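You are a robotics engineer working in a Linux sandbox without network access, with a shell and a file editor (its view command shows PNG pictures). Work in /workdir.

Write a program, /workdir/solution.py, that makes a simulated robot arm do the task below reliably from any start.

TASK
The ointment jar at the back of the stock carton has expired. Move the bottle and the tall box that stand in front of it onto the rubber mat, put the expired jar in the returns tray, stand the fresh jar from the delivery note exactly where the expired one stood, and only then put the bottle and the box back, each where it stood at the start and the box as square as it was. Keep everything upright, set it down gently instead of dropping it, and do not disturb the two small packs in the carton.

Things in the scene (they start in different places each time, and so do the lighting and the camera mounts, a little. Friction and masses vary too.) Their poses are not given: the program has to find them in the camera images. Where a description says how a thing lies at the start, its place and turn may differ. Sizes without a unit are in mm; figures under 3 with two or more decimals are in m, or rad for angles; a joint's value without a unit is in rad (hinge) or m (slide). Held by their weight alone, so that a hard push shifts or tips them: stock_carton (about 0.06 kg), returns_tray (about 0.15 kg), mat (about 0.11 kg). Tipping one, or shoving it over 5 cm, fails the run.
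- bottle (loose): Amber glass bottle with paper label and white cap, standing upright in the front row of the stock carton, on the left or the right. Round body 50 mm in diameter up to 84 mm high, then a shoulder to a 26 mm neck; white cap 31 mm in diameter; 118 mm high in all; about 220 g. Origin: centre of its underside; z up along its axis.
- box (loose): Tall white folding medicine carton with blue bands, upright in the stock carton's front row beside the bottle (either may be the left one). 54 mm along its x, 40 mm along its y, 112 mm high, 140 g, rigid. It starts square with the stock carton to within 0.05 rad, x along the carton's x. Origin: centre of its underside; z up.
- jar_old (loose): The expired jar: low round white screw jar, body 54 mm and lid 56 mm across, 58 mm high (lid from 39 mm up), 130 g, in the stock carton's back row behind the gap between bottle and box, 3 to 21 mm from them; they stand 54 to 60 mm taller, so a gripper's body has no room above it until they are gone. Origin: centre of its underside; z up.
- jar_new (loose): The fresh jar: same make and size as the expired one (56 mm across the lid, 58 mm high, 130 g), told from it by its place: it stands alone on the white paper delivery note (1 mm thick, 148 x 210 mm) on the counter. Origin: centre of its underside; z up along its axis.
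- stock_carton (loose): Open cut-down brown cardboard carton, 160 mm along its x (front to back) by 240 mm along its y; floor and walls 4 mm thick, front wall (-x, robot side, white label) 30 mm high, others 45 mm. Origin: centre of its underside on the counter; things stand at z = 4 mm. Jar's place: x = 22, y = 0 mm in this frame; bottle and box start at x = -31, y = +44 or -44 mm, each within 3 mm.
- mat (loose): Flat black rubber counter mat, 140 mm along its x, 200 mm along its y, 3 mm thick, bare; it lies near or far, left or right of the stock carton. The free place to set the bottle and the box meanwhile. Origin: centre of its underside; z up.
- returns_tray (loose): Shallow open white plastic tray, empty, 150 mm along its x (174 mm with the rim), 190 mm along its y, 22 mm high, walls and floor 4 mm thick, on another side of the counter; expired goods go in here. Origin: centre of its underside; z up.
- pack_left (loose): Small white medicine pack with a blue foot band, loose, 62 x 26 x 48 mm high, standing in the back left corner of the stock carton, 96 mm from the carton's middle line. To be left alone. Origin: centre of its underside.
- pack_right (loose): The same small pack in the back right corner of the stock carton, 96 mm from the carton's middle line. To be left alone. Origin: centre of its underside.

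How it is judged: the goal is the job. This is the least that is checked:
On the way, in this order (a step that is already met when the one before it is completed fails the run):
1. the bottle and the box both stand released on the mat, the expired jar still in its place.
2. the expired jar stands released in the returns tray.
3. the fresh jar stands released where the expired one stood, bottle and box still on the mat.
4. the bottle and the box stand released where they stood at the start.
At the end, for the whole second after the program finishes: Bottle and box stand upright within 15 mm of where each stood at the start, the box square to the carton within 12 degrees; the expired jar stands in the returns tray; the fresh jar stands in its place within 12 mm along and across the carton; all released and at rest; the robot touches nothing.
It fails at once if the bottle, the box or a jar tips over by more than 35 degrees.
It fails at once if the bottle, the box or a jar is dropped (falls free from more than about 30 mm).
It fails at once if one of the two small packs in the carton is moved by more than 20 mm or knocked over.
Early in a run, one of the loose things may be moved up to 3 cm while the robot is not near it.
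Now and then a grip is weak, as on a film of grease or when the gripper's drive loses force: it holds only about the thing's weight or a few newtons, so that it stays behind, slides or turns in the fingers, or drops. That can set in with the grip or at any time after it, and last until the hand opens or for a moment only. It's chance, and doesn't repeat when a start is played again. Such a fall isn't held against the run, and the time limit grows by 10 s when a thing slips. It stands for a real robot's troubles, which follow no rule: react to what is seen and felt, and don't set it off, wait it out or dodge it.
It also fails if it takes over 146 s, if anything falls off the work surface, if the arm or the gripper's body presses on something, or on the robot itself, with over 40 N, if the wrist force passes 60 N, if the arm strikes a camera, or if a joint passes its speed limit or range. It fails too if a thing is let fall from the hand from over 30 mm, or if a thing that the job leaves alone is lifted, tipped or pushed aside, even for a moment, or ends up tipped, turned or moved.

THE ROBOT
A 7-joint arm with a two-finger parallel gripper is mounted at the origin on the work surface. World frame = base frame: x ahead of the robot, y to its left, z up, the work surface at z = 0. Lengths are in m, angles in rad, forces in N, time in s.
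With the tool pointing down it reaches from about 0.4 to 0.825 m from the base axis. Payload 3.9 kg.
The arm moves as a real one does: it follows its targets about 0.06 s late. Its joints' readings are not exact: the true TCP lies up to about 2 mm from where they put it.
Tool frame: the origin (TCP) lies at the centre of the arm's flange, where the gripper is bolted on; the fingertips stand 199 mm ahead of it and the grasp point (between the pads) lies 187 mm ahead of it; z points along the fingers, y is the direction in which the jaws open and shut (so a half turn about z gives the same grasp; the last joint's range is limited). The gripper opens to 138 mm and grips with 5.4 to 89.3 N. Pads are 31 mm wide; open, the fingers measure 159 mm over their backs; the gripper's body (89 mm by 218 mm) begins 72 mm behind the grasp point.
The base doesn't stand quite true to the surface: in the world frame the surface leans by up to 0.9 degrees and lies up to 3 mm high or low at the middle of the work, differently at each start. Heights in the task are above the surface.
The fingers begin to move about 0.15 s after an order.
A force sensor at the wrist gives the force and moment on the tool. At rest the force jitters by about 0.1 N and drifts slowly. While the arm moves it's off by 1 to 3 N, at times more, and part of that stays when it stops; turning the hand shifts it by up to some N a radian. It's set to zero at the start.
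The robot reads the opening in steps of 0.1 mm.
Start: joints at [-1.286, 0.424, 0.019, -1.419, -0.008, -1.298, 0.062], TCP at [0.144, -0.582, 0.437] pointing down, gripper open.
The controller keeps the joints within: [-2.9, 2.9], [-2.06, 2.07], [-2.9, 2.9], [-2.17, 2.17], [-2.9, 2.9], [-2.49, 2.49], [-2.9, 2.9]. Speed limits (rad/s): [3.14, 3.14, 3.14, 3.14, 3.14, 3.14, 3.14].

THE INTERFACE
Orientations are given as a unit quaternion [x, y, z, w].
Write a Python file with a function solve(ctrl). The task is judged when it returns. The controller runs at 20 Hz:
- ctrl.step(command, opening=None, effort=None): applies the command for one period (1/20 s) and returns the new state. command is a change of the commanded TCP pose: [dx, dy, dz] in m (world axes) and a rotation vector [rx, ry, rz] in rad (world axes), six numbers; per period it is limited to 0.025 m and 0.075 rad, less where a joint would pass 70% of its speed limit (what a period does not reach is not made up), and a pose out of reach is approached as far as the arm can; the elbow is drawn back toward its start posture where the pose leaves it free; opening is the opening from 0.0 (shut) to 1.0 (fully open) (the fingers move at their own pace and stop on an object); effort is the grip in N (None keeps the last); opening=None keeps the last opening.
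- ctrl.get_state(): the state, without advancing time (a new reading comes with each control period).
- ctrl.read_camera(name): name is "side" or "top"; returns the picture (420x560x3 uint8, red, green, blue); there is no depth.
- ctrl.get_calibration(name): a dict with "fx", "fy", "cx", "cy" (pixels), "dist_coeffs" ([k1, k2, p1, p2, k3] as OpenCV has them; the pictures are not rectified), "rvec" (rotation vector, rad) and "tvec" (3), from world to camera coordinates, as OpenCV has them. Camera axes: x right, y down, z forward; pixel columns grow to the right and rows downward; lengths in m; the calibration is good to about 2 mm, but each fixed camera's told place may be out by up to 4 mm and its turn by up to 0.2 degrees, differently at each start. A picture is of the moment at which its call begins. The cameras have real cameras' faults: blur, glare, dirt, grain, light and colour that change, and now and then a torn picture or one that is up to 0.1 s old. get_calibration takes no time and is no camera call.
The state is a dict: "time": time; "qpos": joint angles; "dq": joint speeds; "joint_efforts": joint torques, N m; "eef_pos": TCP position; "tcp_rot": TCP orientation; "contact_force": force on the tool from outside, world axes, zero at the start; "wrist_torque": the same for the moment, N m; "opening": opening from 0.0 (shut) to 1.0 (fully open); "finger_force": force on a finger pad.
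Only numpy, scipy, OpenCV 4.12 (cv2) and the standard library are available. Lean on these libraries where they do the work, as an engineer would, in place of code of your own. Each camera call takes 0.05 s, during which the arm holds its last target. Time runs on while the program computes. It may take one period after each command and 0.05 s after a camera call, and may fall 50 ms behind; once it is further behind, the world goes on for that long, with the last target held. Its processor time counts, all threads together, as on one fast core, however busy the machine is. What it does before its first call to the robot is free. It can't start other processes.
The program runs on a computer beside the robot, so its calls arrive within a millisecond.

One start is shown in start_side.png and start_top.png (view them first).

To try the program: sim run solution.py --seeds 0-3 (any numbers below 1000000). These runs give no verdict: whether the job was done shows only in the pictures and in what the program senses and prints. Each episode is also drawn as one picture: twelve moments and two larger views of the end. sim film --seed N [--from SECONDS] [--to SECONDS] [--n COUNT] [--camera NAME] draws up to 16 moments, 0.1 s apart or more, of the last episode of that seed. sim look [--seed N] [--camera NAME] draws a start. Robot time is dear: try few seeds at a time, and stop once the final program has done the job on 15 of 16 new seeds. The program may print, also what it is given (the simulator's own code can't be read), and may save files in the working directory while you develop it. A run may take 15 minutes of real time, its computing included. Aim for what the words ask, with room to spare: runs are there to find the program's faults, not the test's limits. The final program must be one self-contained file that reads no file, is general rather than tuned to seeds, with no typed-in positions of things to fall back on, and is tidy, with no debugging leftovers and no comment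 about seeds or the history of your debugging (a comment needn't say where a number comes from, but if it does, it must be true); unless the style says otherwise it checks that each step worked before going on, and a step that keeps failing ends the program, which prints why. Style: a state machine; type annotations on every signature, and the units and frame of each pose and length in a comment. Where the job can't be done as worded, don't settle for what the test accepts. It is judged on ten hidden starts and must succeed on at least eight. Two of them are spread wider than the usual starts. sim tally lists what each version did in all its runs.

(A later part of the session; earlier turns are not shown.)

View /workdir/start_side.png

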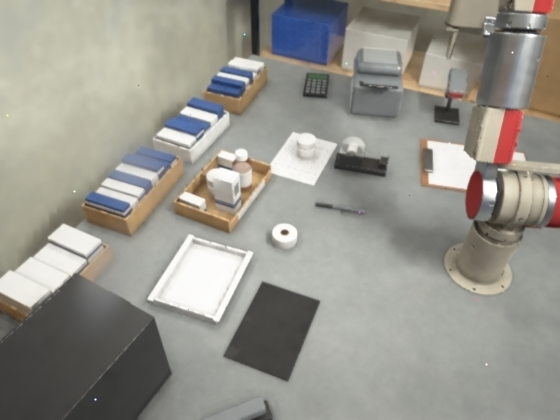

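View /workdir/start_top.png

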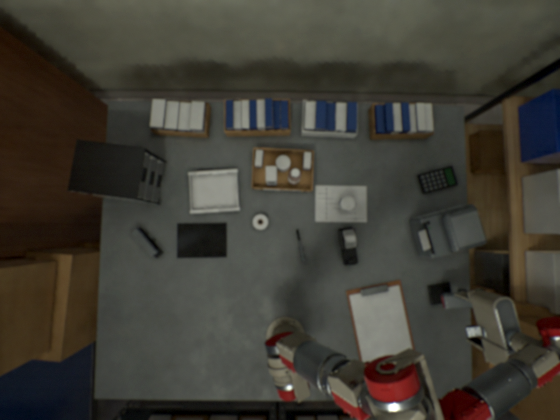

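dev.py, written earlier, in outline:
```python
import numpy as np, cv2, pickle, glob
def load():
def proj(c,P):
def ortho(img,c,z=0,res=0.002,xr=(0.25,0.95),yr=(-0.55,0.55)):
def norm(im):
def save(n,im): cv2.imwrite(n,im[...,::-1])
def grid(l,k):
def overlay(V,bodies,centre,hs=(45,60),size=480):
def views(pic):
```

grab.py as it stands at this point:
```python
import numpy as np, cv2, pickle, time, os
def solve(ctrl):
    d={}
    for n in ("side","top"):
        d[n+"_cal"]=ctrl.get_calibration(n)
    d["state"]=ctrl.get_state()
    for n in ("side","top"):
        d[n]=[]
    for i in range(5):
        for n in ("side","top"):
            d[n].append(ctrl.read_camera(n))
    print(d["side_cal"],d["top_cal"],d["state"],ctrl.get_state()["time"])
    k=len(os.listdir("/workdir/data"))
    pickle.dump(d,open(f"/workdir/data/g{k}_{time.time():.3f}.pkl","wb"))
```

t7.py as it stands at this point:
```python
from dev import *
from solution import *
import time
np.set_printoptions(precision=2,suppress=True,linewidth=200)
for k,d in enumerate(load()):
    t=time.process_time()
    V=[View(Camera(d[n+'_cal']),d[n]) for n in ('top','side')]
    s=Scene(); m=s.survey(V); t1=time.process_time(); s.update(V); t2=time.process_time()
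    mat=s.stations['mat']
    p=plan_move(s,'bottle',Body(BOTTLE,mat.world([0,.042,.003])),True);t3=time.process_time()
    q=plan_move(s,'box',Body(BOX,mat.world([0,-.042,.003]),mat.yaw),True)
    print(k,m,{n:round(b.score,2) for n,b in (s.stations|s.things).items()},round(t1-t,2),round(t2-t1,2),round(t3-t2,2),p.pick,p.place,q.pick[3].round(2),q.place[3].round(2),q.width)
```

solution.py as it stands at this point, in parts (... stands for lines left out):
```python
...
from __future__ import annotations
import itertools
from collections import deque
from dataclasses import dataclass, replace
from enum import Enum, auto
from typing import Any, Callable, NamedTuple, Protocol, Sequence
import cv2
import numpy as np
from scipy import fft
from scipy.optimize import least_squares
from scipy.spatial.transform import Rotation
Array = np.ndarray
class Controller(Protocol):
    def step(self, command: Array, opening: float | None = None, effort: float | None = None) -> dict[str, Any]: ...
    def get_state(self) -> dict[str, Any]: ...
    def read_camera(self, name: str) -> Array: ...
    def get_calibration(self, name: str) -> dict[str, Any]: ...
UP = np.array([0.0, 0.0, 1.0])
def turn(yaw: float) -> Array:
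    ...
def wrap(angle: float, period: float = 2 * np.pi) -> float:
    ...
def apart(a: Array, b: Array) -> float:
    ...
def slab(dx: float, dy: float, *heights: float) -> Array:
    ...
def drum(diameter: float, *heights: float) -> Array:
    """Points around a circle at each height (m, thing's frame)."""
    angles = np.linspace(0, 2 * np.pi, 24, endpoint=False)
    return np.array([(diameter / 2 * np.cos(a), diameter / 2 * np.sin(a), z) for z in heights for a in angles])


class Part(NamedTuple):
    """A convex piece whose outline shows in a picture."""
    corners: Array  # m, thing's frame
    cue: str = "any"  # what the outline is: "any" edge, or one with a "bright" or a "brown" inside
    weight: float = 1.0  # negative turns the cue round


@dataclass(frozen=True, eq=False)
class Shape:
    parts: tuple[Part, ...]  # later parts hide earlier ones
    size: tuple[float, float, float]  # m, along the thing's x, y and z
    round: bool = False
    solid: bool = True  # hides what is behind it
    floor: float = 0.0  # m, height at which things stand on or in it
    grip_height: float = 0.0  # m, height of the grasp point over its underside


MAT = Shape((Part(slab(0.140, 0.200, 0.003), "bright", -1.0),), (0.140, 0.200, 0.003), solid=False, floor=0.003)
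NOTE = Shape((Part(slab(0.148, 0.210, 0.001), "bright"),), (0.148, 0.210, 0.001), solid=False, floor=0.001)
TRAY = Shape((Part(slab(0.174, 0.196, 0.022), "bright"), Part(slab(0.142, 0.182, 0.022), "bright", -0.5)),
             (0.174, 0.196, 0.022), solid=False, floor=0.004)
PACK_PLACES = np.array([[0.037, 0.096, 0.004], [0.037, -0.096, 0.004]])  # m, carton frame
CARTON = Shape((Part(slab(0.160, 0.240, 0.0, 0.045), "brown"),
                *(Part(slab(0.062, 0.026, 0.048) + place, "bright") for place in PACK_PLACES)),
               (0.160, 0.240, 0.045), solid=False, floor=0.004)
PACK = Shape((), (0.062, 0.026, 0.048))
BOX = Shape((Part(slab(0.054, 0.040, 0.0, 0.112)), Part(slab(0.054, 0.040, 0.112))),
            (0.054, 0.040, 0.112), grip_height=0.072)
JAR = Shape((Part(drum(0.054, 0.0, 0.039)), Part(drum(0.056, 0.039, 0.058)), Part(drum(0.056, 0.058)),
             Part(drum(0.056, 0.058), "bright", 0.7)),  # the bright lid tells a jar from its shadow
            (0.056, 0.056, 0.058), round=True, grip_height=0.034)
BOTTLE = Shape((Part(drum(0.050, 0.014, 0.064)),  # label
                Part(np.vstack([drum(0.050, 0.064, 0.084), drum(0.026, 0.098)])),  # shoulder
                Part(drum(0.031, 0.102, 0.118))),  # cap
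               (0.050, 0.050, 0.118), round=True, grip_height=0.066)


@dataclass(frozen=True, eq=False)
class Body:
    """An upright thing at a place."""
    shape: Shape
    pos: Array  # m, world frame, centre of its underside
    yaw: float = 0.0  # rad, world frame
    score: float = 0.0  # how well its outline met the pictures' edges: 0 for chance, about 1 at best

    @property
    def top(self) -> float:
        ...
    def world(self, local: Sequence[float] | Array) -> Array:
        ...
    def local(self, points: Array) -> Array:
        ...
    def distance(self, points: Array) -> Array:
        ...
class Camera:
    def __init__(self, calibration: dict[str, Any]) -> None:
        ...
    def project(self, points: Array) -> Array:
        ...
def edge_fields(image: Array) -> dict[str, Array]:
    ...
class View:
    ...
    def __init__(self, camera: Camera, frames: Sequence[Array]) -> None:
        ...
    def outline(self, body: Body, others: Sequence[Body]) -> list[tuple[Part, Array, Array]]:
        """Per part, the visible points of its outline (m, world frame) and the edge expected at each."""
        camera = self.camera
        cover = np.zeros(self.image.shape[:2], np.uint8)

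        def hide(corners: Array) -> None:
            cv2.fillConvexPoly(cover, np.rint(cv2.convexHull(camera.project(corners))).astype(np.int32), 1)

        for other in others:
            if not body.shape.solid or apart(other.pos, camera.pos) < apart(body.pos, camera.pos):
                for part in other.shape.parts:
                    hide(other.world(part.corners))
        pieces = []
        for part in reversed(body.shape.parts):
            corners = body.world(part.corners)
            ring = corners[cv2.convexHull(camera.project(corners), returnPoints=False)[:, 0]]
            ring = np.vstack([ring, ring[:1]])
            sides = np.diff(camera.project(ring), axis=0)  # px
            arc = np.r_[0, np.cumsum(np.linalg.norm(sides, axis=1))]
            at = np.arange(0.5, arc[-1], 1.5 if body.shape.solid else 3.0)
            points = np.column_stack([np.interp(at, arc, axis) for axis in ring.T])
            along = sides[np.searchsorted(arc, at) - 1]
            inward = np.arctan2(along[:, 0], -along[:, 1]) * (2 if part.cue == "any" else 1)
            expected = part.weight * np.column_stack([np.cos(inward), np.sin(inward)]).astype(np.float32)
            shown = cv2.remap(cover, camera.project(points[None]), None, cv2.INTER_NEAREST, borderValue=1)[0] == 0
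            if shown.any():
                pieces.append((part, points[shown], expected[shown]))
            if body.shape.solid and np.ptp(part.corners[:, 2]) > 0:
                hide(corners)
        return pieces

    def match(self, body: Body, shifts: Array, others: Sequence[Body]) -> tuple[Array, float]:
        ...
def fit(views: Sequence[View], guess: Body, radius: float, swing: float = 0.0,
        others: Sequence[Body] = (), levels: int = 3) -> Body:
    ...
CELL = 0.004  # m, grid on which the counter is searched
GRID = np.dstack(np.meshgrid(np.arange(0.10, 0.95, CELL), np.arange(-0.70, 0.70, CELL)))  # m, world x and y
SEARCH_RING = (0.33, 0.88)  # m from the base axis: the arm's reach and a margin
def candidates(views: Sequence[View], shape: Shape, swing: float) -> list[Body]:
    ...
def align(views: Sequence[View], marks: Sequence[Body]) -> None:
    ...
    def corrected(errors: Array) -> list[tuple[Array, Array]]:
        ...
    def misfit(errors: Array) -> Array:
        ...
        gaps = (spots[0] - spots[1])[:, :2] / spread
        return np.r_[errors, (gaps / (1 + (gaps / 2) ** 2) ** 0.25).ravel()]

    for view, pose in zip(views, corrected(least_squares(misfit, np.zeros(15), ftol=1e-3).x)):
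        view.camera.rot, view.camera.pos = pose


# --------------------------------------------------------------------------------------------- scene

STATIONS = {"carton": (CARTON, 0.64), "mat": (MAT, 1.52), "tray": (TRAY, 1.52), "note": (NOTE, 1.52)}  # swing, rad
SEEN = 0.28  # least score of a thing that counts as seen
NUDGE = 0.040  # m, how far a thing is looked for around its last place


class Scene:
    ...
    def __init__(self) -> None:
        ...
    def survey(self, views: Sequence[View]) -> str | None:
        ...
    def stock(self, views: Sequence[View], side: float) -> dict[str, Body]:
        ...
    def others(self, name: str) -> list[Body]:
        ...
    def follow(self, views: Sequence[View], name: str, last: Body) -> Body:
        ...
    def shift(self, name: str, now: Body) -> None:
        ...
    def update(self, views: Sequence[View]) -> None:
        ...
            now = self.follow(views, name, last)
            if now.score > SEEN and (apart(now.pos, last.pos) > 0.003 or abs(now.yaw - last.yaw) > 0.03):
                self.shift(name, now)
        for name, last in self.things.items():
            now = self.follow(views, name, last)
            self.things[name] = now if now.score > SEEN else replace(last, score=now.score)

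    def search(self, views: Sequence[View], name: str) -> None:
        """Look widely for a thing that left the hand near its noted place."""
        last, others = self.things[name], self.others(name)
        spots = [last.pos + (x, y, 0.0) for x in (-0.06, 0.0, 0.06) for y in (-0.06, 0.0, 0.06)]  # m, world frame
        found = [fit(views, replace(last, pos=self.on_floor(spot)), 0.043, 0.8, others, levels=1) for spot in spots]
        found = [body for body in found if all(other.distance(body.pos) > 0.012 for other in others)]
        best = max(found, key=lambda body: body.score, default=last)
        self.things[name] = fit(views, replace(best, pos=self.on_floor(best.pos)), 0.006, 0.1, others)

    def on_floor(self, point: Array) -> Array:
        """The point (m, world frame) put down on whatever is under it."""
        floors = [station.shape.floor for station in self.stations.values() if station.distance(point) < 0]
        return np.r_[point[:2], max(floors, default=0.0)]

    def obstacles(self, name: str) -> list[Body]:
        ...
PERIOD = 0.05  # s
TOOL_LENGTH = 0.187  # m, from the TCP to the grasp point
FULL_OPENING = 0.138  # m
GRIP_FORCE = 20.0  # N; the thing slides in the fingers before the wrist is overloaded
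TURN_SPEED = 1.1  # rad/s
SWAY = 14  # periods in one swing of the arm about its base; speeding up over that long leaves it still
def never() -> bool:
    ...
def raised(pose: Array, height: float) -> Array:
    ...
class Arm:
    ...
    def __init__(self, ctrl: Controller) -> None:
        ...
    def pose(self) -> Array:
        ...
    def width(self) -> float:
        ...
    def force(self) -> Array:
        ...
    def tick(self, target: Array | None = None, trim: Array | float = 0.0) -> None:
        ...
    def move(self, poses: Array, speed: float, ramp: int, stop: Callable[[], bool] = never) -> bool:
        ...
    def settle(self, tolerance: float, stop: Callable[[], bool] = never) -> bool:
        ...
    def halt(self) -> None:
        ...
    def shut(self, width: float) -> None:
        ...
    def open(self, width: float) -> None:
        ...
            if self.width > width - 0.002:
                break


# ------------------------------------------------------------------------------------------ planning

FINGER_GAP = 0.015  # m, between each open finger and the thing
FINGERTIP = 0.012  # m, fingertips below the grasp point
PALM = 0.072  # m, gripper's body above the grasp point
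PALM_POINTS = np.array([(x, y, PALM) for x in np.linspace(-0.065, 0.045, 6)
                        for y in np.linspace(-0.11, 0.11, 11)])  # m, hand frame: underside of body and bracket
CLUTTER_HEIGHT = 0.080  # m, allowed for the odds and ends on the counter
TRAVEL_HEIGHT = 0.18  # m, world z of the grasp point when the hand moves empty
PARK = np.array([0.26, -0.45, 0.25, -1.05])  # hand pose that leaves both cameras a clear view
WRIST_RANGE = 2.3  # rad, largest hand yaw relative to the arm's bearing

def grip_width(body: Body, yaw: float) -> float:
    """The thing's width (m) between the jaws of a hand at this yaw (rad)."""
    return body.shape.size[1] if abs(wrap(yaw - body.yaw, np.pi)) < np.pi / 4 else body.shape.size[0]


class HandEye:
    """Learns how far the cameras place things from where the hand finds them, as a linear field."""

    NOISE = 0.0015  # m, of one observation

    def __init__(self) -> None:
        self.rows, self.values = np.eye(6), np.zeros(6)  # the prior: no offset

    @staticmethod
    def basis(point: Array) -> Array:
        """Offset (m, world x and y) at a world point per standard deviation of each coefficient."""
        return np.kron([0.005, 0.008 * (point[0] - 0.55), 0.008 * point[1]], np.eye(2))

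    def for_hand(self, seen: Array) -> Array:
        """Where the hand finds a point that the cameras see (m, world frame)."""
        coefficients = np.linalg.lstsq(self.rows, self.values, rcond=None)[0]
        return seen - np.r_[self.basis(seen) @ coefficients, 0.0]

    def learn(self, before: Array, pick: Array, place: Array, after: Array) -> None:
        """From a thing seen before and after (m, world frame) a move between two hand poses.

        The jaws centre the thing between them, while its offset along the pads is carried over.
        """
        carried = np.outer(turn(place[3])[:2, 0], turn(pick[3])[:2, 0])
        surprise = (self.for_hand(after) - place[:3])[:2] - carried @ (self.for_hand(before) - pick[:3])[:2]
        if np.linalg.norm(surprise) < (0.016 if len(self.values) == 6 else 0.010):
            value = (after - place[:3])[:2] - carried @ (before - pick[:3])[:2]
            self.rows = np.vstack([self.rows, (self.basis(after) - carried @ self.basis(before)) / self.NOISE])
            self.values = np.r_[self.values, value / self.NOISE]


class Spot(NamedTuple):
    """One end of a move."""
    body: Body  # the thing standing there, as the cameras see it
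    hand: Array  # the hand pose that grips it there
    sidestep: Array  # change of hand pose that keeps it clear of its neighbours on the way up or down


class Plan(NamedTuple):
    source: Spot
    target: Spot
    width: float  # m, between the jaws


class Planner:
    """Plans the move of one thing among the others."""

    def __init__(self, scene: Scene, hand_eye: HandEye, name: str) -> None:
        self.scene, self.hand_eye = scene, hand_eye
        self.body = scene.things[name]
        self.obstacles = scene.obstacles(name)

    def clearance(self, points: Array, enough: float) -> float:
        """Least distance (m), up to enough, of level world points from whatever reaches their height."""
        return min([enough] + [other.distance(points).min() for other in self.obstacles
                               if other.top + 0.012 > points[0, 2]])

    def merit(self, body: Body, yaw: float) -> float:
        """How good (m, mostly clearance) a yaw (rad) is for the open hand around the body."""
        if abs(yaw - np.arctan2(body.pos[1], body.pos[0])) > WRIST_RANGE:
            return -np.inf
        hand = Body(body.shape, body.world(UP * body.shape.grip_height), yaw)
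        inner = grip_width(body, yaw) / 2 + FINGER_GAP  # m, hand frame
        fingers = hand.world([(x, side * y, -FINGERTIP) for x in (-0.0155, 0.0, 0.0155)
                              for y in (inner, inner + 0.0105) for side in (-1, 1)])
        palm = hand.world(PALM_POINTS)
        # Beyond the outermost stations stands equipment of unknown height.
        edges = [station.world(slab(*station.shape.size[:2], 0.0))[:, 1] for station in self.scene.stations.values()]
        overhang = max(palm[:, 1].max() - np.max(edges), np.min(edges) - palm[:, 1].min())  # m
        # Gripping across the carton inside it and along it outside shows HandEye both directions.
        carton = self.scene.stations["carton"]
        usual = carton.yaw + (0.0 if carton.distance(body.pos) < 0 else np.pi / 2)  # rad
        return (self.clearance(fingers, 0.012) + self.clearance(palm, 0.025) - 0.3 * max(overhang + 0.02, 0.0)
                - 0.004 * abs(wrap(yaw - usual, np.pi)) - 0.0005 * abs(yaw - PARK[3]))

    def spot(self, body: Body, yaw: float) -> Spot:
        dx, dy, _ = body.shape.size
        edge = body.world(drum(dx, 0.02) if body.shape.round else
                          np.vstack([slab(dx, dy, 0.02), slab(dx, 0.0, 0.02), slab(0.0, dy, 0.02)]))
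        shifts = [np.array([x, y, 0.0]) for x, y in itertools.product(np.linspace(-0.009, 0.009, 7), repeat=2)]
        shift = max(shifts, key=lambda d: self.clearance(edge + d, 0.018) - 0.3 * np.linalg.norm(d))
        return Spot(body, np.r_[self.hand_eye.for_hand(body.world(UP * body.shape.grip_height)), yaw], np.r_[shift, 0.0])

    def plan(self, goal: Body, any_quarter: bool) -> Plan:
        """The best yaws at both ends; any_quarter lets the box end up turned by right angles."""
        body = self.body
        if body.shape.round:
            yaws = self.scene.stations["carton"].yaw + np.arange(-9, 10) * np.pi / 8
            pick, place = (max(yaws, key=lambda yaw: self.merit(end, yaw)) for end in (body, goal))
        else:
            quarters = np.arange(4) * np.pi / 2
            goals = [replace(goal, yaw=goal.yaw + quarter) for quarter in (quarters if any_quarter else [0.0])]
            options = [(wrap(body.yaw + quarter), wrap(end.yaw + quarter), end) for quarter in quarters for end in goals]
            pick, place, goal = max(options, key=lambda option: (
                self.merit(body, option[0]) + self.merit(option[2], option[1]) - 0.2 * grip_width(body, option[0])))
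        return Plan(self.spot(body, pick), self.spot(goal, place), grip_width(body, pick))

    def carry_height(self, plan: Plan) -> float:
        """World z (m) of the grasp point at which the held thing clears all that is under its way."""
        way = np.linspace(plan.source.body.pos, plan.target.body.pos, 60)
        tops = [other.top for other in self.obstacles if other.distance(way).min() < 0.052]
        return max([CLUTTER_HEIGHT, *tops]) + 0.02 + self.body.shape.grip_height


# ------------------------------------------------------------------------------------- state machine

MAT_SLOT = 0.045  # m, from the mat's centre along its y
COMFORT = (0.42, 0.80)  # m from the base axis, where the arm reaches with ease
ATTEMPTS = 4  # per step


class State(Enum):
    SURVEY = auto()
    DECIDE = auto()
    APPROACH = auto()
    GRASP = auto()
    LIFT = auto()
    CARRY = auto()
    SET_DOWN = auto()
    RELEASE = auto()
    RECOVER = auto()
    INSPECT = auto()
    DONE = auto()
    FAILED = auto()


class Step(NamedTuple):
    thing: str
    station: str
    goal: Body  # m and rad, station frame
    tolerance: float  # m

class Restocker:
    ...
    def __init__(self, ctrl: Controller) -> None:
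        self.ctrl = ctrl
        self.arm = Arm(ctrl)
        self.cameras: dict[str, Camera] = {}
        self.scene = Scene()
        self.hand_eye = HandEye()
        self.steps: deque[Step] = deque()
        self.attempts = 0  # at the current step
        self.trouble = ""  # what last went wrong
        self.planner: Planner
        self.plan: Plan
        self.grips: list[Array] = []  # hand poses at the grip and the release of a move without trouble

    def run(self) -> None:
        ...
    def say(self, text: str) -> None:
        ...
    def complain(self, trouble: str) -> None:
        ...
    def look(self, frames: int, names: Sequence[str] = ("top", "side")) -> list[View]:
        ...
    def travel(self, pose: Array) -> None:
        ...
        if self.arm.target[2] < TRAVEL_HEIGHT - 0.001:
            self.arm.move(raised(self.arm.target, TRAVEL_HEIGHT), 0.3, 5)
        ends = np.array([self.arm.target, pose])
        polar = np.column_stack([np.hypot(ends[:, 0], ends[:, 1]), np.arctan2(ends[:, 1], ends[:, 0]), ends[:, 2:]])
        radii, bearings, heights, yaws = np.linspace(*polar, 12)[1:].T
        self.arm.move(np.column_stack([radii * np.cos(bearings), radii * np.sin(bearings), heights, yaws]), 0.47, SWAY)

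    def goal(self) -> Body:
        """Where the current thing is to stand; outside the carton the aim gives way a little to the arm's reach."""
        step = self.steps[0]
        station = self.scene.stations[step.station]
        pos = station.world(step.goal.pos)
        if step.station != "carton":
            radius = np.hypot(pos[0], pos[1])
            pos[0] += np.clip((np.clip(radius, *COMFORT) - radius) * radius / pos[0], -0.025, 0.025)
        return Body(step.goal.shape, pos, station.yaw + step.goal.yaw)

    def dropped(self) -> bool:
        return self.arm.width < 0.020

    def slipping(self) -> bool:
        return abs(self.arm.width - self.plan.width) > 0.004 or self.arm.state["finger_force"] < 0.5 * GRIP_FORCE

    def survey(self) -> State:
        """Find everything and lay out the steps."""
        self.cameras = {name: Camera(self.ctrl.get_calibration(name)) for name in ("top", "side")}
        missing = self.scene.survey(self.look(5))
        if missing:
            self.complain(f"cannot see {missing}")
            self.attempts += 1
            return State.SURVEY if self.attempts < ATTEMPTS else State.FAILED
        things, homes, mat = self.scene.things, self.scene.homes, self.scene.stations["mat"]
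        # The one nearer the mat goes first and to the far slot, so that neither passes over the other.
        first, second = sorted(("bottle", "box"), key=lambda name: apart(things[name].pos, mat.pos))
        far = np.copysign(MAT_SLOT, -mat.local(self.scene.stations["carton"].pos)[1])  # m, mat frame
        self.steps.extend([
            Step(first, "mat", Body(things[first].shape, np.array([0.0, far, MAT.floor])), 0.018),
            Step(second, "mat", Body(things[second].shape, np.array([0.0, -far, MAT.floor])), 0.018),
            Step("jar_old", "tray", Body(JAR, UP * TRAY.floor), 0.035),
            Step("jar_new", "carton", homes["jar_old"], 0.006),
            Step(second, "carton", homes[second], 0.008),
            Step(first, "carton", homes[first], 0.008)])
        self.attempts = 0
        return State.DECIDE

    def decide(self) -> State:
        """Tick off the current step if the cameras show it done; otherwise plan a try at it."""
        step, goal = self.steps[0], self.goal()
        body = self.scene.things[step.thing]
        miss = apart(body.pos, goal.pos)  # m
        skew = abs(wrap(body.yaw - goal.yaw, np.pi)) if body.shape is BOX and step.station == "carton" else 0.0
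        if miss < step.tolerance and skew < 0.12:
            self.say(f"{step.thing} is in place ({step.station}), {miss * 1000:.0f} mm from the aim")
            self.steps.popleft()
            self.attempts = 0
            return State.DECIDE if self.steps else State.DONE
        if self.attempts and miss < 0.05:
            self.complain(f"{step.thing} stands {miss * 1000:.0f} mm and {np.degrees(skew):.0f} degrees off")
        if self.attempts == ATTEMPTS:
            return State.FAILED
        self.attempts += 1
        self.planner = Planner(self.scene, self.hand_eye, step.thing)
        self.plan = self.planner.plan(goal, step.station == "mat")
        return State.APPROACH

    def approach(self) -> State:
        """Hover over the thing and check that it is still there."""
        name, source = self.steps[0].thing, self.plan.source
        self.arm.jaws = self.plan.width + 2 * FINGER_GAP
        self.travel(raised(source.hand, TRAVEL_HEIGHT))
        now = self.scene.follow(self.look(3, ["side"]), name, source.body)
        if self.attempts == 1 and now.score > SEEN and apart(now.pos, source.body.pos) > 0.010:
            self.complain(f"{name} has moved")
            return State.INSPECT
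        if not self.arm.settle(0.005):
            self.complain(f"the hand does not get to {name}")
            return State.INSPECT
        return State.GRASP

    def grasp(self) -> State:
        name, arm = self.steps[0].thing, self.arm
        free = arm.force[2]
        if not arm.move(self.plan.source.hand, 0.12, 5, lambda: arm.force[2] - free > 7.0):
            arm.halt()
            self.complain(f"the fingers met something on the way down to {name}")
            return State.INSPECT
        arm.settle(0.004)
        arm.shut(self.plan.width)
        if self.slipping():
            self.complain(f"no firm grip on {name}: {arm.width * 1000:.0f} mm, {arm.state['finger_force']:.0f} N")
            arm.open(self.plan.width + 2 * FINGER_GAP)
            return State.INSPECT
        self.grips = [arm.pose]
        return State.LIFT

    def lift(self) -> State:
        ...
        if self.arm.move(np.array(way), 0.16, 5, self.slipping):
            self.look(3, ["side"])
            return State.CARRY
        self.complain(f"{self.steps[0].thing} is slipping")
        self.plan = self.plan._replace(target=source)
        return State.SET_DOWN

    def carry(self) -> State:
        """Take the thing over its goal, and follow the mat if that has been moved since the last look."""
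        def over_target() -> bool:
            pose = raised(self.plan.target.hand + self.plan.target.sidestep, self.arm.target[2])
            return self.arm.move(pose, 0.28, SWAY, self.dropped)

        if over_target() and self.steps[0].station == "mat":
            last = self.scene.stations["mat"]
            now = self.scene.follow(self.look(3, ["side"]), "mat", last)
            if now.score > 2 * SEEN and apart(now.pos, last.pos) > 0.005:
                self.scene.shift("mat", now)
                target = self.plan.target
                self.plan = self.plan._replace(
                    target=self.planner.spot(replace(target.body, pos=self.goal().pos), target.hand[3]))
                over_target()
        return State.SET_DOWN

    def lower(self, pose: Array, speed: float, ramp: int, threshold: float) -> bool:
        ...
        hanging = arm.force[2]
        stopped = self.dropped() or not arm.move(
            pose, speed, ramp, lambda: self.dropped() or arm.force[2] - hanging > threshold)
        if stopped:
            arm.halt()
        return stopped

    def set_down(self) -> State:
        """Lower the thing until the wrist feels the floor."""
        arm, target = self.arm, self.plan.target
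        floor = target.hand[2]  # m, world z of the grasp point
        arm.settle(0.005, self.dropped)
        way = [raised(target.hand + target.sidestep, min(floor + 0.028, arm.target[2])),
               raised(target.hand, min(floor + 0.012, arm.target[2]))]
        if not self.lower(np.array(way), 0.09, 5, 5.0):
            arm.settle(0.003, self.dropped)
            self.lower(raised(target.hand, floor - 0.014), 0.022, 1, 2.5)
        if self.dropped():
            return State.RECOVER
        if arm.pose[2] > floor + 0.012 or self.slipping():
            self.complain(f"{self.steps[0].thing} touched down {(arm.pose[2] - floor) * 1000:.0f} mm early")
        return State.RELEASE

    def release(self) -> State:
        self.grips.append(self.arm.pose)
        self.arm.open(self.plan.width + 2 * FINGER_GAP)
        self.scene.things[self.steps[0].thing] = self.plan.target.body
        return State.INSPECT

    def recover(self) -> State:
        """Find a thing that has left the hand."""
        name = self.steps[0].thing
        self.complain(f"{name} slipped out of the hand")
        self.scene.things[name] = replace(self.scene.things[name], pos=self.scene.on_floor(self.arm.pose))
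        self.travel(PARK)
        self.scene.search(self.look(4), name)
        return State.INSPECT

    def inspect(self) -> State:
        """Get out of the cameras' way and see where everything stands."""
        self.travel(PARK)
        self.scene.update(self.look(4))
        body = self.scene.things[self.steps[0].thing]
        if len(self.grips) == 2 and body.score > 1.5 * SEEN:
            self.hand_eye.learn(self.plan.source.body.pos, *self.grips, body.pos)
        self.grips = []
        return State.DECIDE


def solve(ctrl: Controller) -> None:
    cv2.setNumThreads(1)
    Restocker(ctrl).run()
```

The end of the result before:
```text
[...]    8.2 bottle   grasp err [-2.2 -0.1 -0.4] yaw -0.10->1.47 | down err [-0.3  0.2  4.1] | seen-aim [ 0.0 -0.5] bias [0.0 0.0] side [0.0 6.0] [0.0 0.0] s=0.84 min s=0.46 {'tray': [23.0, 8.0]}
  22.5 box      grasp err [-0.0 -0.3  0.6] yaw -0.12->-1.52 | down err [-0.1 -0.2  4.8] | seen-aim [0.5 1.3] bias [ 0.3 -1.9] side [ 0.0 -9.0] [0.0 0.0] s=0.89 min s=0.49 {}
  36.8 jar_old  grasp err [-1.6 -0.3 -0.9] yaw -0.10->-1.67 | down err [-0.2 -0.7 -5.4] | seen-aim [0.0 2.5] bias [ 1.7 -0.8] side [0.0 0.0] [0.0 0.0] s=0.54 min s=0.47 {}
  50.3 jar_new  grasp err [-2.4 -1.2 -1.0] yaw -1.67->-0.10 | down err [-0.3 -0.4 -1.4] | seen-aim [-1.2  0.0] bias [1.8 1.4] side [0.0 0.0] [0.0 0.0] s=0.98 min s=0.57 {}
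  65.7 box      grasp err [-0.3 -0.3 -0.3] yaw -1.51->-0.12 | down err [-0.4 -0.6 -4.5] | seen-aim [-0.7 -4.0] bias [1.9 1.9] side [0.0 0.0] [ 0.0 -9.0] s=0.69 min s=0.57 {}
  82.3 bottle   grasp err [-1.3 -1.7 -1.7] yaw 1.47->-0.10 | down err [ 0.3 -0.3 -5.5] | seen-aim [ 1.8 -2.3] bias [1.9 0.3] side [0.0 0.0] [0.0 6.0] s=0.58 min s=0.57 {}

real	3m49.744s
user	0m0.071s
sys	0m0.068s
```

```bash
cd /workdir; cat > t11.py <<'E'
from dev import *
import solution as S, sys
from solution import *
L=[]
HAND=Shape((Part(slab(.055,.218,.072,.17)),),(0,0,0))
for key in sys.argv[1:]:
    log,pics,cal,ev=run(key)
    for p in pics:
        if p[1]!='lift': continue
        e=min((e for e in ev if e[1]=='lift'),key=lambda e:abs(e[0]-p[0])); pose=e[5]; sh={'bottle':BOTTLE,'box':BOX}.get(e[2],JAR)
        v=views(p)[0]; pos=pose[:3]+np.r_[(e[4][2]-e[4][1][:3])[:2],0]
        w=sh.size[1]
        side=np.sign((v.camera.pos-pos)@turn(pose[3])[:,1])
        hand=Shape((Part(slab(.06,.218,.072,.17)),Part(slab(.031,.0105,-.012,.072)+[0,side*(w/2+.005),0])),(0,0,0))
        occ=Body(hand,pos+1e-4*(v.camera.pos-pos),pose[3])
        zs=np.arange(-.05,.0101,.002); xs=np.arange(-.008,.0081,.002)
        sc=[]
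        for z in zs:
            b=Body(sh,pos-UP*(sh.grip_height-z),pose[3])
            lat=np.cross(UP,v.camera.pos-pos); lat/=np.linalg.norm(lat)
            t,wt=v.match(b,xs[:,None]*lat,[occ]); sc.append(t/wt)
        sc=np.array(sc); m=sc.max(1); i=m.argmax()
        print(key,e[2],f"z {zs[i]*1000:.0f} x {xs[sc[i].argmax()]*1000:.0f} s {m[i]:.2f}  best below -14: {m[zs<-.014].max():.2f} at {zs[m[zs<-.014].argmax()]*1000:.0f}")
        b=Body(sh,pos-UP*(sh.grip_height-zs[i])+xs[sc[i].argmax()]*lat,pose[3])
        u,w_=v.camera.project(pos).astype(int);h=40;k=4
        im=cv2.resize(norm(np.pad(v.image,((99,99),(99,99),(0,0)))[w_-h+99:w_+h+99,u-h+99:u+h+99]),None,fx=k,fy=k,interpolation=cv2.INTER_CUBIC)
        for part,pts,ex in v.outline(b,[occ]):
            for q in v.camera.project(pts): cv2.circle(im,(int((q[0]-u+h+.5)*k),int((q[1]-w_+h+.5)*k)),1,(255,0,0),-1)
        L.append(im)
save('z.png',grid(L,6))
E
python3 t11.py 55952 06008 09024 13293
```

View /workdir/z.png

```text
55952 bottle z 0 x -4 s 0.83  best below -14: 0.46 at -16
55952 box z -4 x 0 s 0.74  best below -14: 0.33 at -16
55952 jar_old z -4 x -2 s 0.58  best below -14: 0.02 at -40
55952 jar_new z -2 x 2 s 0.51  best below -14: 0.12 at -50
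55952 jar_new z -2 x -2 s 0.47  best below -14: 0.04 at -16
55952 box z 0 x 2 s 0.83  best below -14: 0.32 at -16
55952 bottle z 8 x 6 s 0.59  best below -14: 0.37 at -42
06008 box z 0 x -4 s 0.51  best below -14: 0.24 at -36
06008 bottle z 2 x -2 s 0.67  best below -14: 0.48 at -46
06008 jar_old z -2 x -2 s 0.67  best below -14: 0.18 at -42
06008 jar_new z 4 x 4 s 0.41  best below -14: 0.13 at -26
06008 bottle z 4 x 0 s 0.72  best below -14: 0.39 at -48
06008 box z -6 x 0 s 0.91  best below -14: 0.46 at -16
09024 box z 2 x -2 s 0.45  best below -14: 0.15 at -16
09024 bottle z -16 x 0 s 0.50  best below -14: 0.50 at -16
09024 jar_old z 0 x -2 s 0.61  best below -14: 0.02 at -40
09024 jar_new z 2 x 0 s 0.60  best below -14: 0.11 at -32
09024 bottle z 6 x 0 s 0.43  best below -14: 0.34 at -40
09024 box z 4 x 2 s 0.47  best below -14: 0.28 at -16
13293 bottle z -2 x 0 s 0.42  best below -14: 0.31 at -16
13293 box z 0 x -4 s 0.53  best below -14: 0.35 at -26
13293 jar_old z 0 x -2 s 0.90  best below -14: 0.22 at -38
13293 jar_new z 2 x 0 s 0.60  best below -14: 0.35 at -28
13293 box z 0 x 2 s 0.74  best below -14: 0.36 at -16
13293 bottle z 6 x 2 s 0.67  best below -14: 0.36 at -44
```

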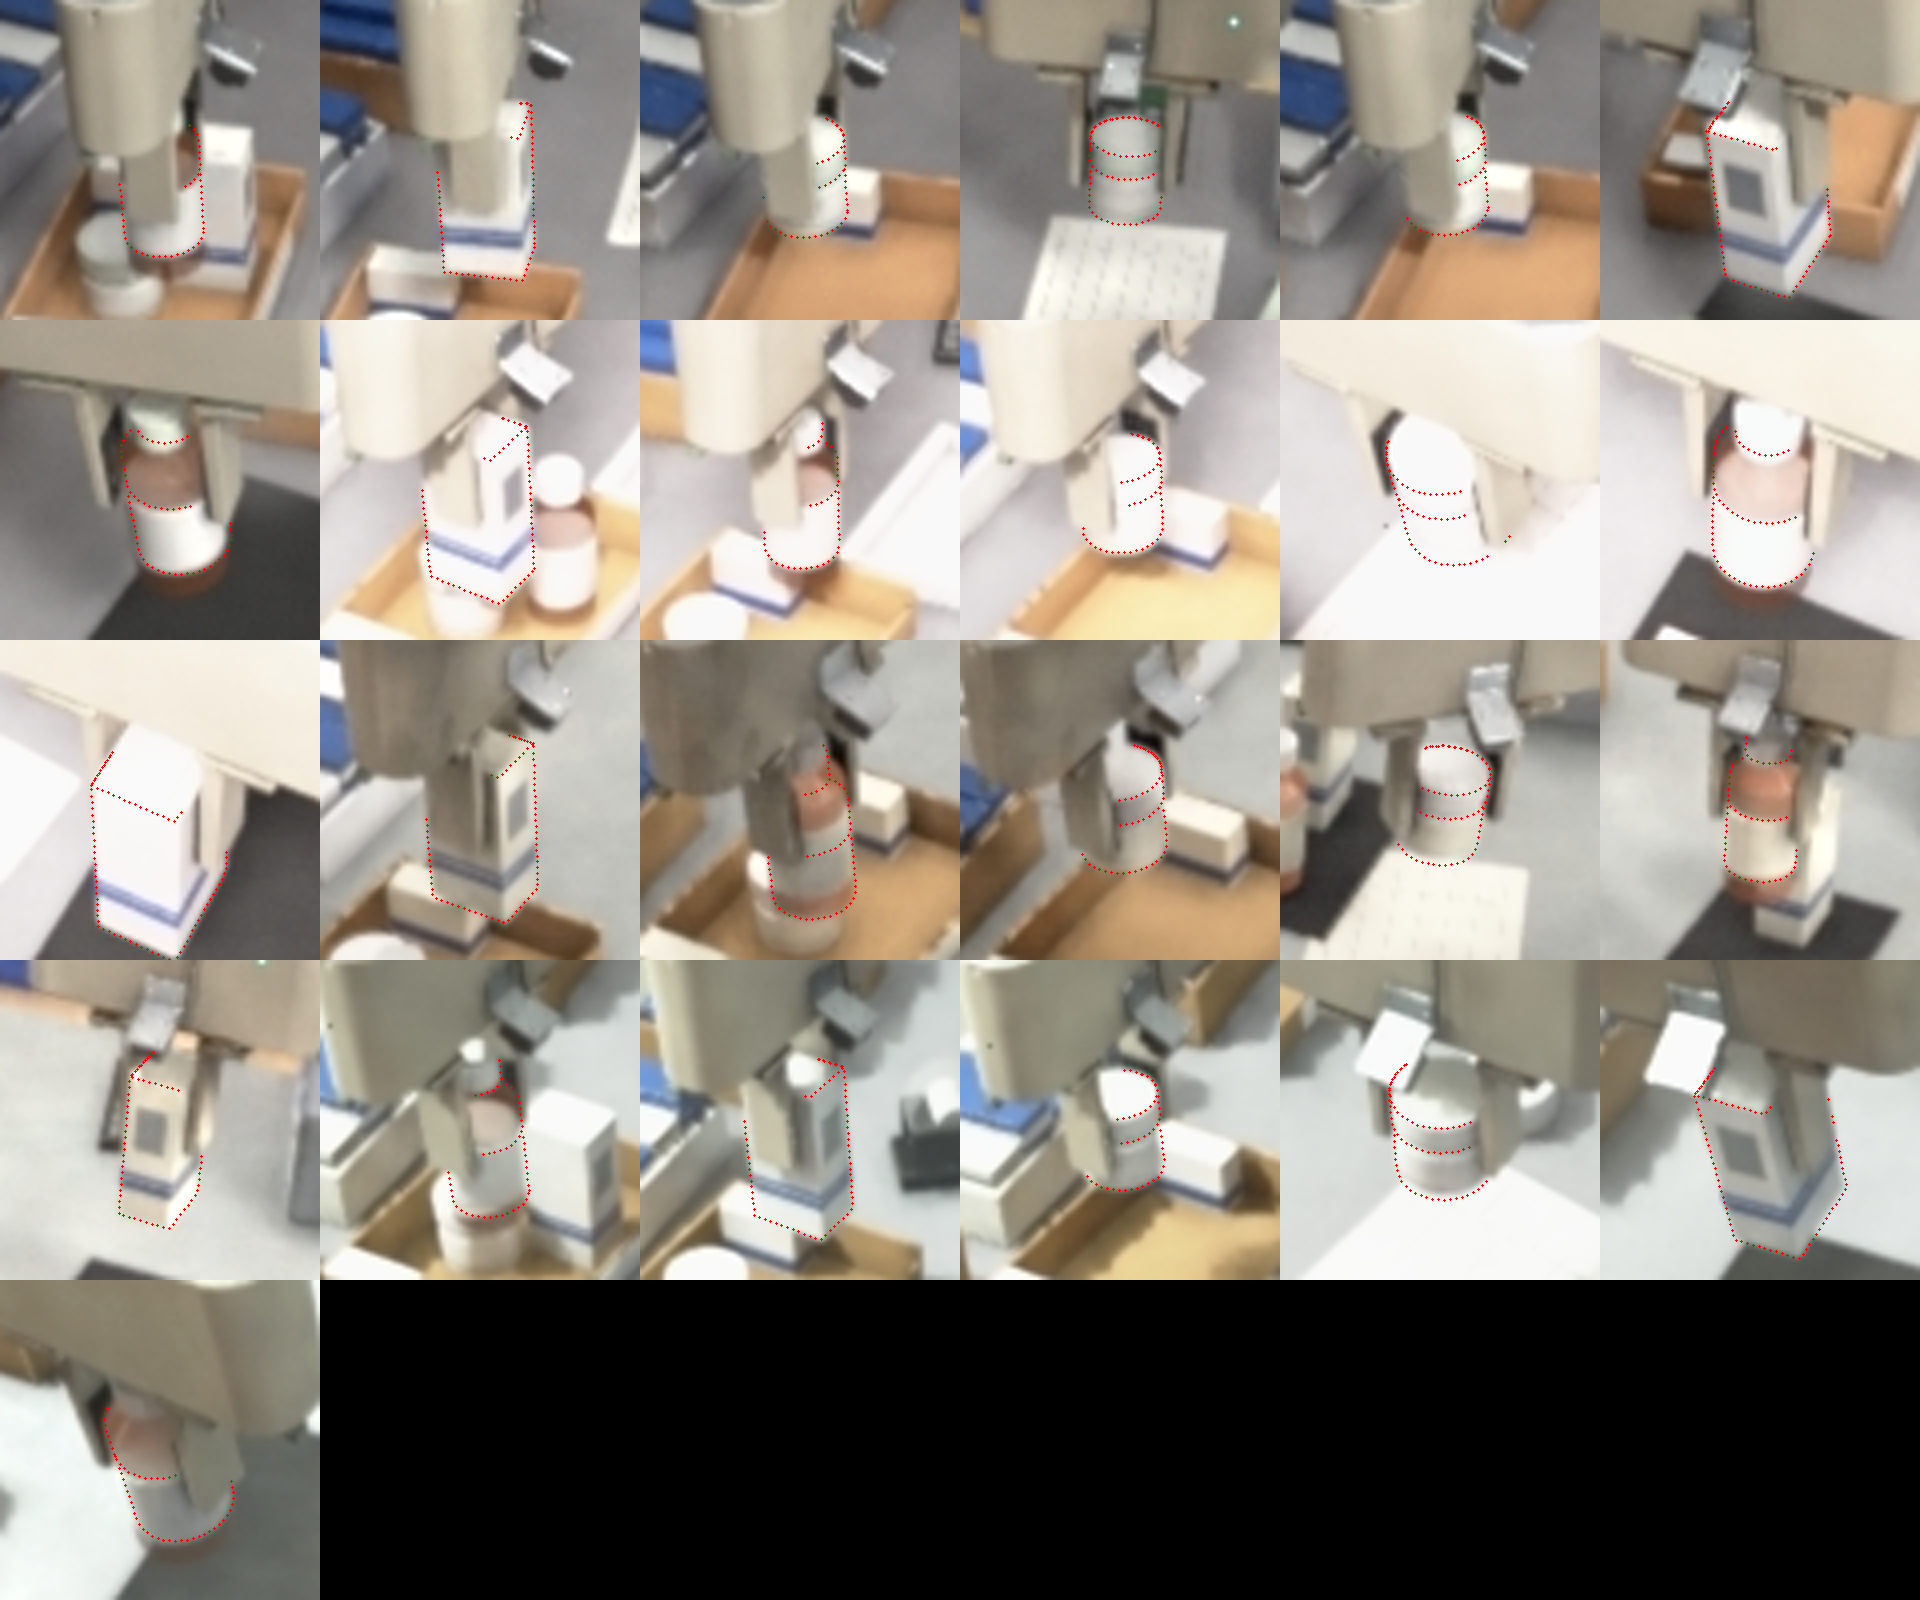

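```bash
cd /workdir; python3 - <<'E'
s=open('solution.py').read()
def rep(a,b,n=1):
    global s
    assert s.count(a)>=1,a
    s=s.replace(a,b)
rep("BOTTLE = Shape((Part(drum(0.050, 0.014, 0.064)),  # label","BOTTLE = Shape((Part(drum(0.050, 0.0, 0.014), \"any\", 0.6),  # foot\n                Part(drum(0.050, 0.014, 0.064)),  # label")
rep('''

@dataclass(frozen=True, eq=False)
class Body:''','''FINGERTIP = 0.012  # m, fingertips below the grasp point
PALM_HEIGHT = 0.072  # m, gripper's body above the grasp point
# The gripper's pieces have their origins level with the grasp point.
FINGER = Shape((Part(slab(0.031, 0.0105, -FINGERTIP, PALM_HEIGHT)),), (0.031, 0.0105, PALM_HEIGHT))
PALM = Shape((Part(slab(0.060, 0.218, PALM_HEIGHT, 0.170)),), (0.060, 0.218, 0.170))


@dataclass(frozen=True, eq=False)
class Body:''')
rep("apart(other.pos, camera.pos) < apart(","apart(other.pos, camera.pos) <= apart(")
rep('''FINGERTIP = 0.012  # m, fingertips below the grasp point
PALM = 0.072  # m, gripper's body above the grasp point
PALM_POINTS = np.array([(x, y, PALM) for''','''PALM_POINTS = np.array([(x, y, PALM_HEIGHT) for''')
rep('''# --------------------------------------------------------------------------------------------- scene
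''','''def hang(view: View, held: Body, yaw: float, width: float) -> float:
    """How far (m) a thing hangs below where it was gripped by jaws of this yaw (rad) and width (m)."""
    palm = Body(PALM, held.pos + UP * held.shape.grip_height, yaw)
    hand = [palm, *(Body(FINGER, palm.world([0.0, side * (width + FINGER.size[1]) / 2, 0.0]), yaw) for side in (-1, 1))]
    sideways = np.cross(UP, view.camera.pos - held.pos) / apart(view.camera.pos, held.pos)
    depths, offsets = np.arange(-0.010, 0.056, 0.002), np.arange(-0.008, 0.009, 0.002)  # m
    total, weight = view.match(held, np.array([x * sideways - z * UP for z in depths for x in offsets]), hand)
    scores = total.reshape(len(depths), -1).max(axis=1) / max(weight, 1.0)
    return float(depths[scores.argmax()]) if scores.max() > scores[depths < 0.011].max() + 0.12 else 0.0


# --------------------------------------------------------------------------------------------- scene
''')
rep('''    def for_hand(self, seen: Array) -> Array:
        """Where the hand finds a point that the cameras see (m, world frame)."""
        coefficients = np.linalg.lstsq(self.rows, self.values, rcond=None)[0]
        return seen - np.r_[self.basis(seen) @ coefficients, 0.0]
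''','''    def offset(self, point: Array) -> Array:
        """From where the hand finds a world point to where the cameras see it (m, world axes)."""
        return np.r_[self.basis(point) @ np.linalg.lstsq(self.rows, self.values, rcond=None)[0], 0.0]
''')
a=s.index("        surprise = "); b=s.index("class Spot")
s=s[:a]+'''        value = (after - place[:3])[:2] - carried @ (before - pick[:3])[:2]  # m
        surprise = value - self.offset(after)[:2] + carried @ self.offset(before)[:2]  # m
        if np.linalg.norm(surprise) < (0.016 if len(self.values) == 6 else 0.012):
            self.rows = np.vstack([self.rows, (self.basis(after) - carried @ self.basis(before)) / self.NOISE])
            self.values = np.r_[self.values, value / self.NOISE]


'''+s[b:]
rep("        return Spot(body, np.r_[self.hand_eye.for_hand(body.world(UP * body.shape.grip_height)), yaw], np.r_[shift, 0.0])",
"        grasp_point = body.world(UP * body.shape.grip_height) - self.hand_eye.offset(body.pos)\n        return Spot(body, np.r_[grasp_point, yaw], np.r_[shift, 0.0])")
rep("ATTEMPTS = 4  # per step\n","ATTEMPTS = 4  # per step\nTIME_LIMIT = 146.0  # s\nMOVE_TIME = 16.0  # s, for one try at a step\n")
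rep("    tolerance: float  # m\n","    aim: float  # m; a thing further off its goal is set again if there is time\n    limit: float  # m; a thing further off its goal is not in place\n")
rep("MAT.floor])), 0.018)","MAT.floor])), 0.018, 0.022)")
rep("TRAY.floor), 0.035)","TRAY.floor), 0.035, 0.040)")
rep('homes["jar_old"], 0.006)','homes["jar_old"], 0.006, 0.010)')
rep("homes[second], 0.008)","homes[second], 0.008, 0.013)")
rep("homes[first], 0.008)","homes[first], 0.008, 0.013)")
rep("        self.grips: list[Array]","        self.bumps = 0  # times the held thing has met something short of the floor\n        self.grips: list[Array]")
a=s.index("    def goal(self)"); b=s.index("        station = self.scene.stations[step.station]\n        pos =")
s=s[:a]+'''    def goal(self, step: Step) -> Body:
        """Where a step's thing is to stand; outside the carton this gives way a little to the arm's reach."""
'''+s[b:]
rep("self.goal().pos","self.goal(self.steps[0]).pos")
rep('''    def dropped(self)''','''    def miss(self, step: Step) -> tuple[float, float]:
        """How far (m) a step's thing stands from its goal, and how far (rad) it is turned where that matters."""
        body, goal = self.scene.things[step.thing], self.goal(step)
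        square = body.shape is BOX and step.station == "carton"
        return apart(body.pos, goal.pos), abs(wrap(body.yaw - goal.yaw, np.pi)) if square else 0.0

    def sag(self) -> float:
        """How far (m) the held thing has slid down in the fingers, as the side camera shows it."""
        source, pose = self.plan.source, self.arm.pose
        pos = pose[:3] + self.hand_eye.offset(pose) - UP * source.body.shape.grip_height
        held = Body(source.body.shape, pos, source.body.yaw + pose[3] - source.hand[3])
        return hang(self.look(3, ["side"])[0], held, pose[3], self.arm.width)

    def dropped(self)''')
a=s.index("        step, goal = self.steps[0], self.goal()"); b=s.index("    def approach(")
s=s[:a]+'''        step = self.steps[0]
        miss, skew = self.miss(step)
        fussy = self.attempts < 3 and self.ctrl.get_state()["time"] + MOVE_TIME * len(self.steps) < TIME_LIMIT
        if miss < (step.aim if fussy else step.limit) and skew < (0.12 if fussy else 0.18):
            seen = self.scene.things[step.thing].score > SEEN
            self.say(f"{step.thing} is in place ({step.station}), "
                     + (f"{miss * 1000:.0f} mm from its goal" if seen else "by touch only: it does not show clearly"))
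            self.finished[step.thing] = self.steps.popleft()
            self.attempts = 0
            return State.DECIDE if self.steps else State.REVIEW
        if self.attempts and miss < 0.05:
            self.complain(f"{step.thing} stands {miss * 1000:.0f} mm and {np.degrees(skew):.0f} degrees off")
        if self.attempts == ATTEMPTS:
            return State.FAILED
        self.attempts += 1
        self.planner = Planner(self.scene, self.hand_eye, step.thing)
        self.plan = self.planner.plan(self.goal(step), step.station == "mat")
        return State.APPROACH

'''+s[b:]
rep("    INSPECT = auto()\n","    INSPECT = auto()\n    REVIEW = auto()\n")
rep("        self.attempts = 0  # at","        self.finished: dict[str, Step] = {}  # the last step done for each thing\n        self.attempts = 0  # at")
a=s.index("        self.grips = [arm.pose]\n"); b=s.index("    def carry(self)")
s=s[:a]+'''        self.grips, self.bumps = [arm.pose], 0
        # What the hand is off along its pads now, it must be off at the other end too.
        source, target = self.plan.source, self.plan.target
        along = (arm.pose - source.hand)[:3] @ turn(source.hand[3])[:, 0]  # m
        hand = target.hand + np.r_[along * turn(target.hand[3])[:, 0], 0.0]
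        self.plan = self.plan._replace(target=target._replace(hand=hand))
        return State.LIFT

    def lift(self) -> State:
        """Raise the thing to carrying height; if it slips meanwhile, it goes back where it stood."""
        source = self.plan.source
        clear = source.hand + source.sidestep
        way = [raised(clear, clear[2] + 0.015), raised(clear, self.planner.carry_height(self.plan))]
        if self.arm.move(np.array(way), 0.16, 5, self.slipping) and self.sag() == 0.0:
            return State.CARRY
        self.complain(f"{self.steps[0].thing} is slipping")
        self.plan = self.plan._replace(target=source)
        return State.RECOVER if self.dropped() else State.SET_DOWN

'''+s[b:]
rep('''        if over_target() and self.steps[0].station == "mat":''','''        if over_target() and self.steps[0].station == "mat" and self.plan.target is not self.plan.source:''')
rep('''                over_target()
        return State.SET_DOWN''','''                over_target()
        return State.RECOVER if self.dropped() else State.SET_DOWN''')
a=s.index("    def set_down(self)"); b=s.index("def solve(")
s=s[:a]+'''    def set_down(self) -> State:
        """Lower the thing until the wrist feels the floor."""
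        name, arm, target = self.steps[0].thing, self.arm, self.plan.target
        floor = target.hand[2] + self.sag()  # m, world z of the grasp point at touch-down
        arm.settle(0.005, self.dropped)
        way = [raised(target.hand + target.sidestep, min(floor + 0.028, arm.target[2])),
               raised(target.hand, min(floor + 0.012, arm.target[2]))]
        if not self.lower(np.array(way), 0.09, 5, 5.0):
            arm.settle(0.003, self.dropped)
            self.lower(raised(target.hand, target.hand[2] - 0.014), 0.022, 1, 2.5)
        if self.dropped():
            return State.RECOVER
        early = arm.pose[2] - target.hand[2]  # m
        if early < 0.013 and not self.slipping():
            return State.RELEASE
        self.complain(f"{name} touched down {early * 1000:.0f} mm early")
        if target is self.plan.source or self.slipping() or early - self.sag() < 0.015:
            return State.RELEASE
        # It has not slid, so it stands on something: try once more, and then take it back.
        self.bumps += 1
        if self.bumps == 1:
            arm.move(raised(arm.target, arm.target[2] + 0.020), 0.1, 5)
            return State.SET_DOWN
        arm.move(raised(arm.target, self.planner.carry_height(self.plan) + min(early, 0.05)), 0.16, 5)
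        self.plan = self.plan._replace(target=self.plan.source)
        return State.CARRY

    def release(self) -> State:
        self.grips.append(self.arm.pose)
        self.arm.open(self.plan.width + 2 * FINGER_GAP)
        self.scene.things[self.steps[0].thing] = self.plan.target.body
        return State.INSPECT

    def recover(self) -> State:
        """Find a thing that has left the hand."""
        name = self.steps[0].thing
        self.complain(f"{name} slipped out of the hand")
        near = self.arm.pose
        self.travel(PARK)
        for _ in range(ATTEMPTS):
            views = self.look(5)
            if self.scene.search(views, name, near):
                self.scene.update(views)
                return State.DECIDE
        self.complain(f"{name} fell and is not to be seen standing upright")
        return State.FAILED

    def inspect(self) -> State:
        """Get out of the cameras' way and see where everything stands."""
        self.travel(PARK)
        self.scene.update(self.look(4))
        body = self.scene.things[self.steps[0].thing]
        if len(self.grips) == 2 and body.score > 1.5 * SEEN:
            self.hand_eye.learn(self.plan.source.body.pos, *self.grips, body.pos)
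        self.grips = []
        return State.DECIDE

    def review(self) -> State:
        """Make sure that the later steps have not undone the earlier ones."""
        for name, step in self.finished.items():
            miss, _ = self.miss(step)
            if miss > step.limit:
                self.complain(f"{name} has been pushed to {miss * 1000:.0f} mm from its place")
                return State.FAILED
        return State.DONE


'''+s[b:]
a=s.index("    def search(self"); b=s.index("    def on_floor")
s=s[:a]+'''    def search(self, views: Sequence[View], name: str, near: Array) -> bool:
        """Look widely around a world point (m) for a thing that has left the hand; True if it is found upright."""
        last, others = self.things[name], self.others(name)
        spots = [self.on_floor(near[:2] + shift) for shift in itertools.product((-0.07, 0.0, 0.07), repeat=2)]
        found = [fit(views, replace(last, pos=spot), 0.05, np.pi / 2, others, levels=1) for spot in spots]
        found = [body for body in found if all(other.distance(body.pos) > 0.012 for other in others)]
        best = max(found, key=lambda body: body.score, default=last)
        self.things[name] = fit(views, replace(best, pos=self.on_floor(best.pos)), 0.006, 0.1, others)
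        return self.things[name].score > SEEN

'''+s[b:]
rep("if station.distance(point) < 0]","if station.distance(np.r_[point[:2], 0.0]) < 0]")
open('solution.py','w').write(s)
E
cat > t12.py <<'E'
from dev import *
from solution import *
import sys,time
for key in sys.argv[1:]:
    log,pics,cal,ev=run(key); out=[]
    for p in pics:
        if p[1]!='lift': continue
        e=min((e for e in ev if e[1]=='lift'),key=lambda e:abs(e[0]-p[0])); pose=e[5]; sh={'bottle':BOTTLE,'box':BOX}.get(e[2],JAR)
        v=views(p)[0]; pos=pose[:3]+np.r_[(e[4][2]-e[4][1][:3])[:2],0]
        out.append((e[2],[round(hang(v,Body(sh,pos-UP*(sh.grip_height-d),pose[3]),pose[3],sh.size[1])*1000) for d in(0,.02,.04)]))
    print(out)
E
python3 t12.py 55952 06008 09024 13293; sim run grab.py --seeds 14-37 | grep -c ran; python3 t7.py | cut -c1-175
```

```text
[('bottle', [0, 22, 42]), ('box', [0, 22, 42]), ('jar_old', [0, 24, 44]), ('jar_new', [0, 22, 42]), ('jar_new', [0, 22, 42]), ('box', [0, 20, 40]), ('bottle', [0, 0, 32])]
[('box', [0, 0, 0]), ('bottle', [0, 18, 38]), ('jar_old', [0, 24, 44]), ('jar_new', [0, 0, 30]), ('bottle', [0, 18, 38]), ('box', [0, 24, 44])]
[('box', [0, 0, 0]), ('bottle', [0, 20, 40]), ('jar_old', [0, 20, 40]), ('jar_new', [0, 16, 36]), ('bottle', [0, 0, 34]), ('box', [0, 0, 0])]
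[('bottle', [0, 22, 42]), ('box', [0, 0, 40]), ('jar_old', [0, 20, 40]), ('jar_new', [0, 18, 38]), ('box', [0, 20, 40]), ('bottle', [0, 16, 36])]
24
Traceback (most recent call last):
  File "/workdir/t7.py", line 10, in <module>
    p=plan_move(s,'bottle',Body(BOTTLE,mat.world([0,.042,.003])),True);t3=time.process_time()
      ^^^^^^^^^
NameError: name 'plan_move' is not defined
```

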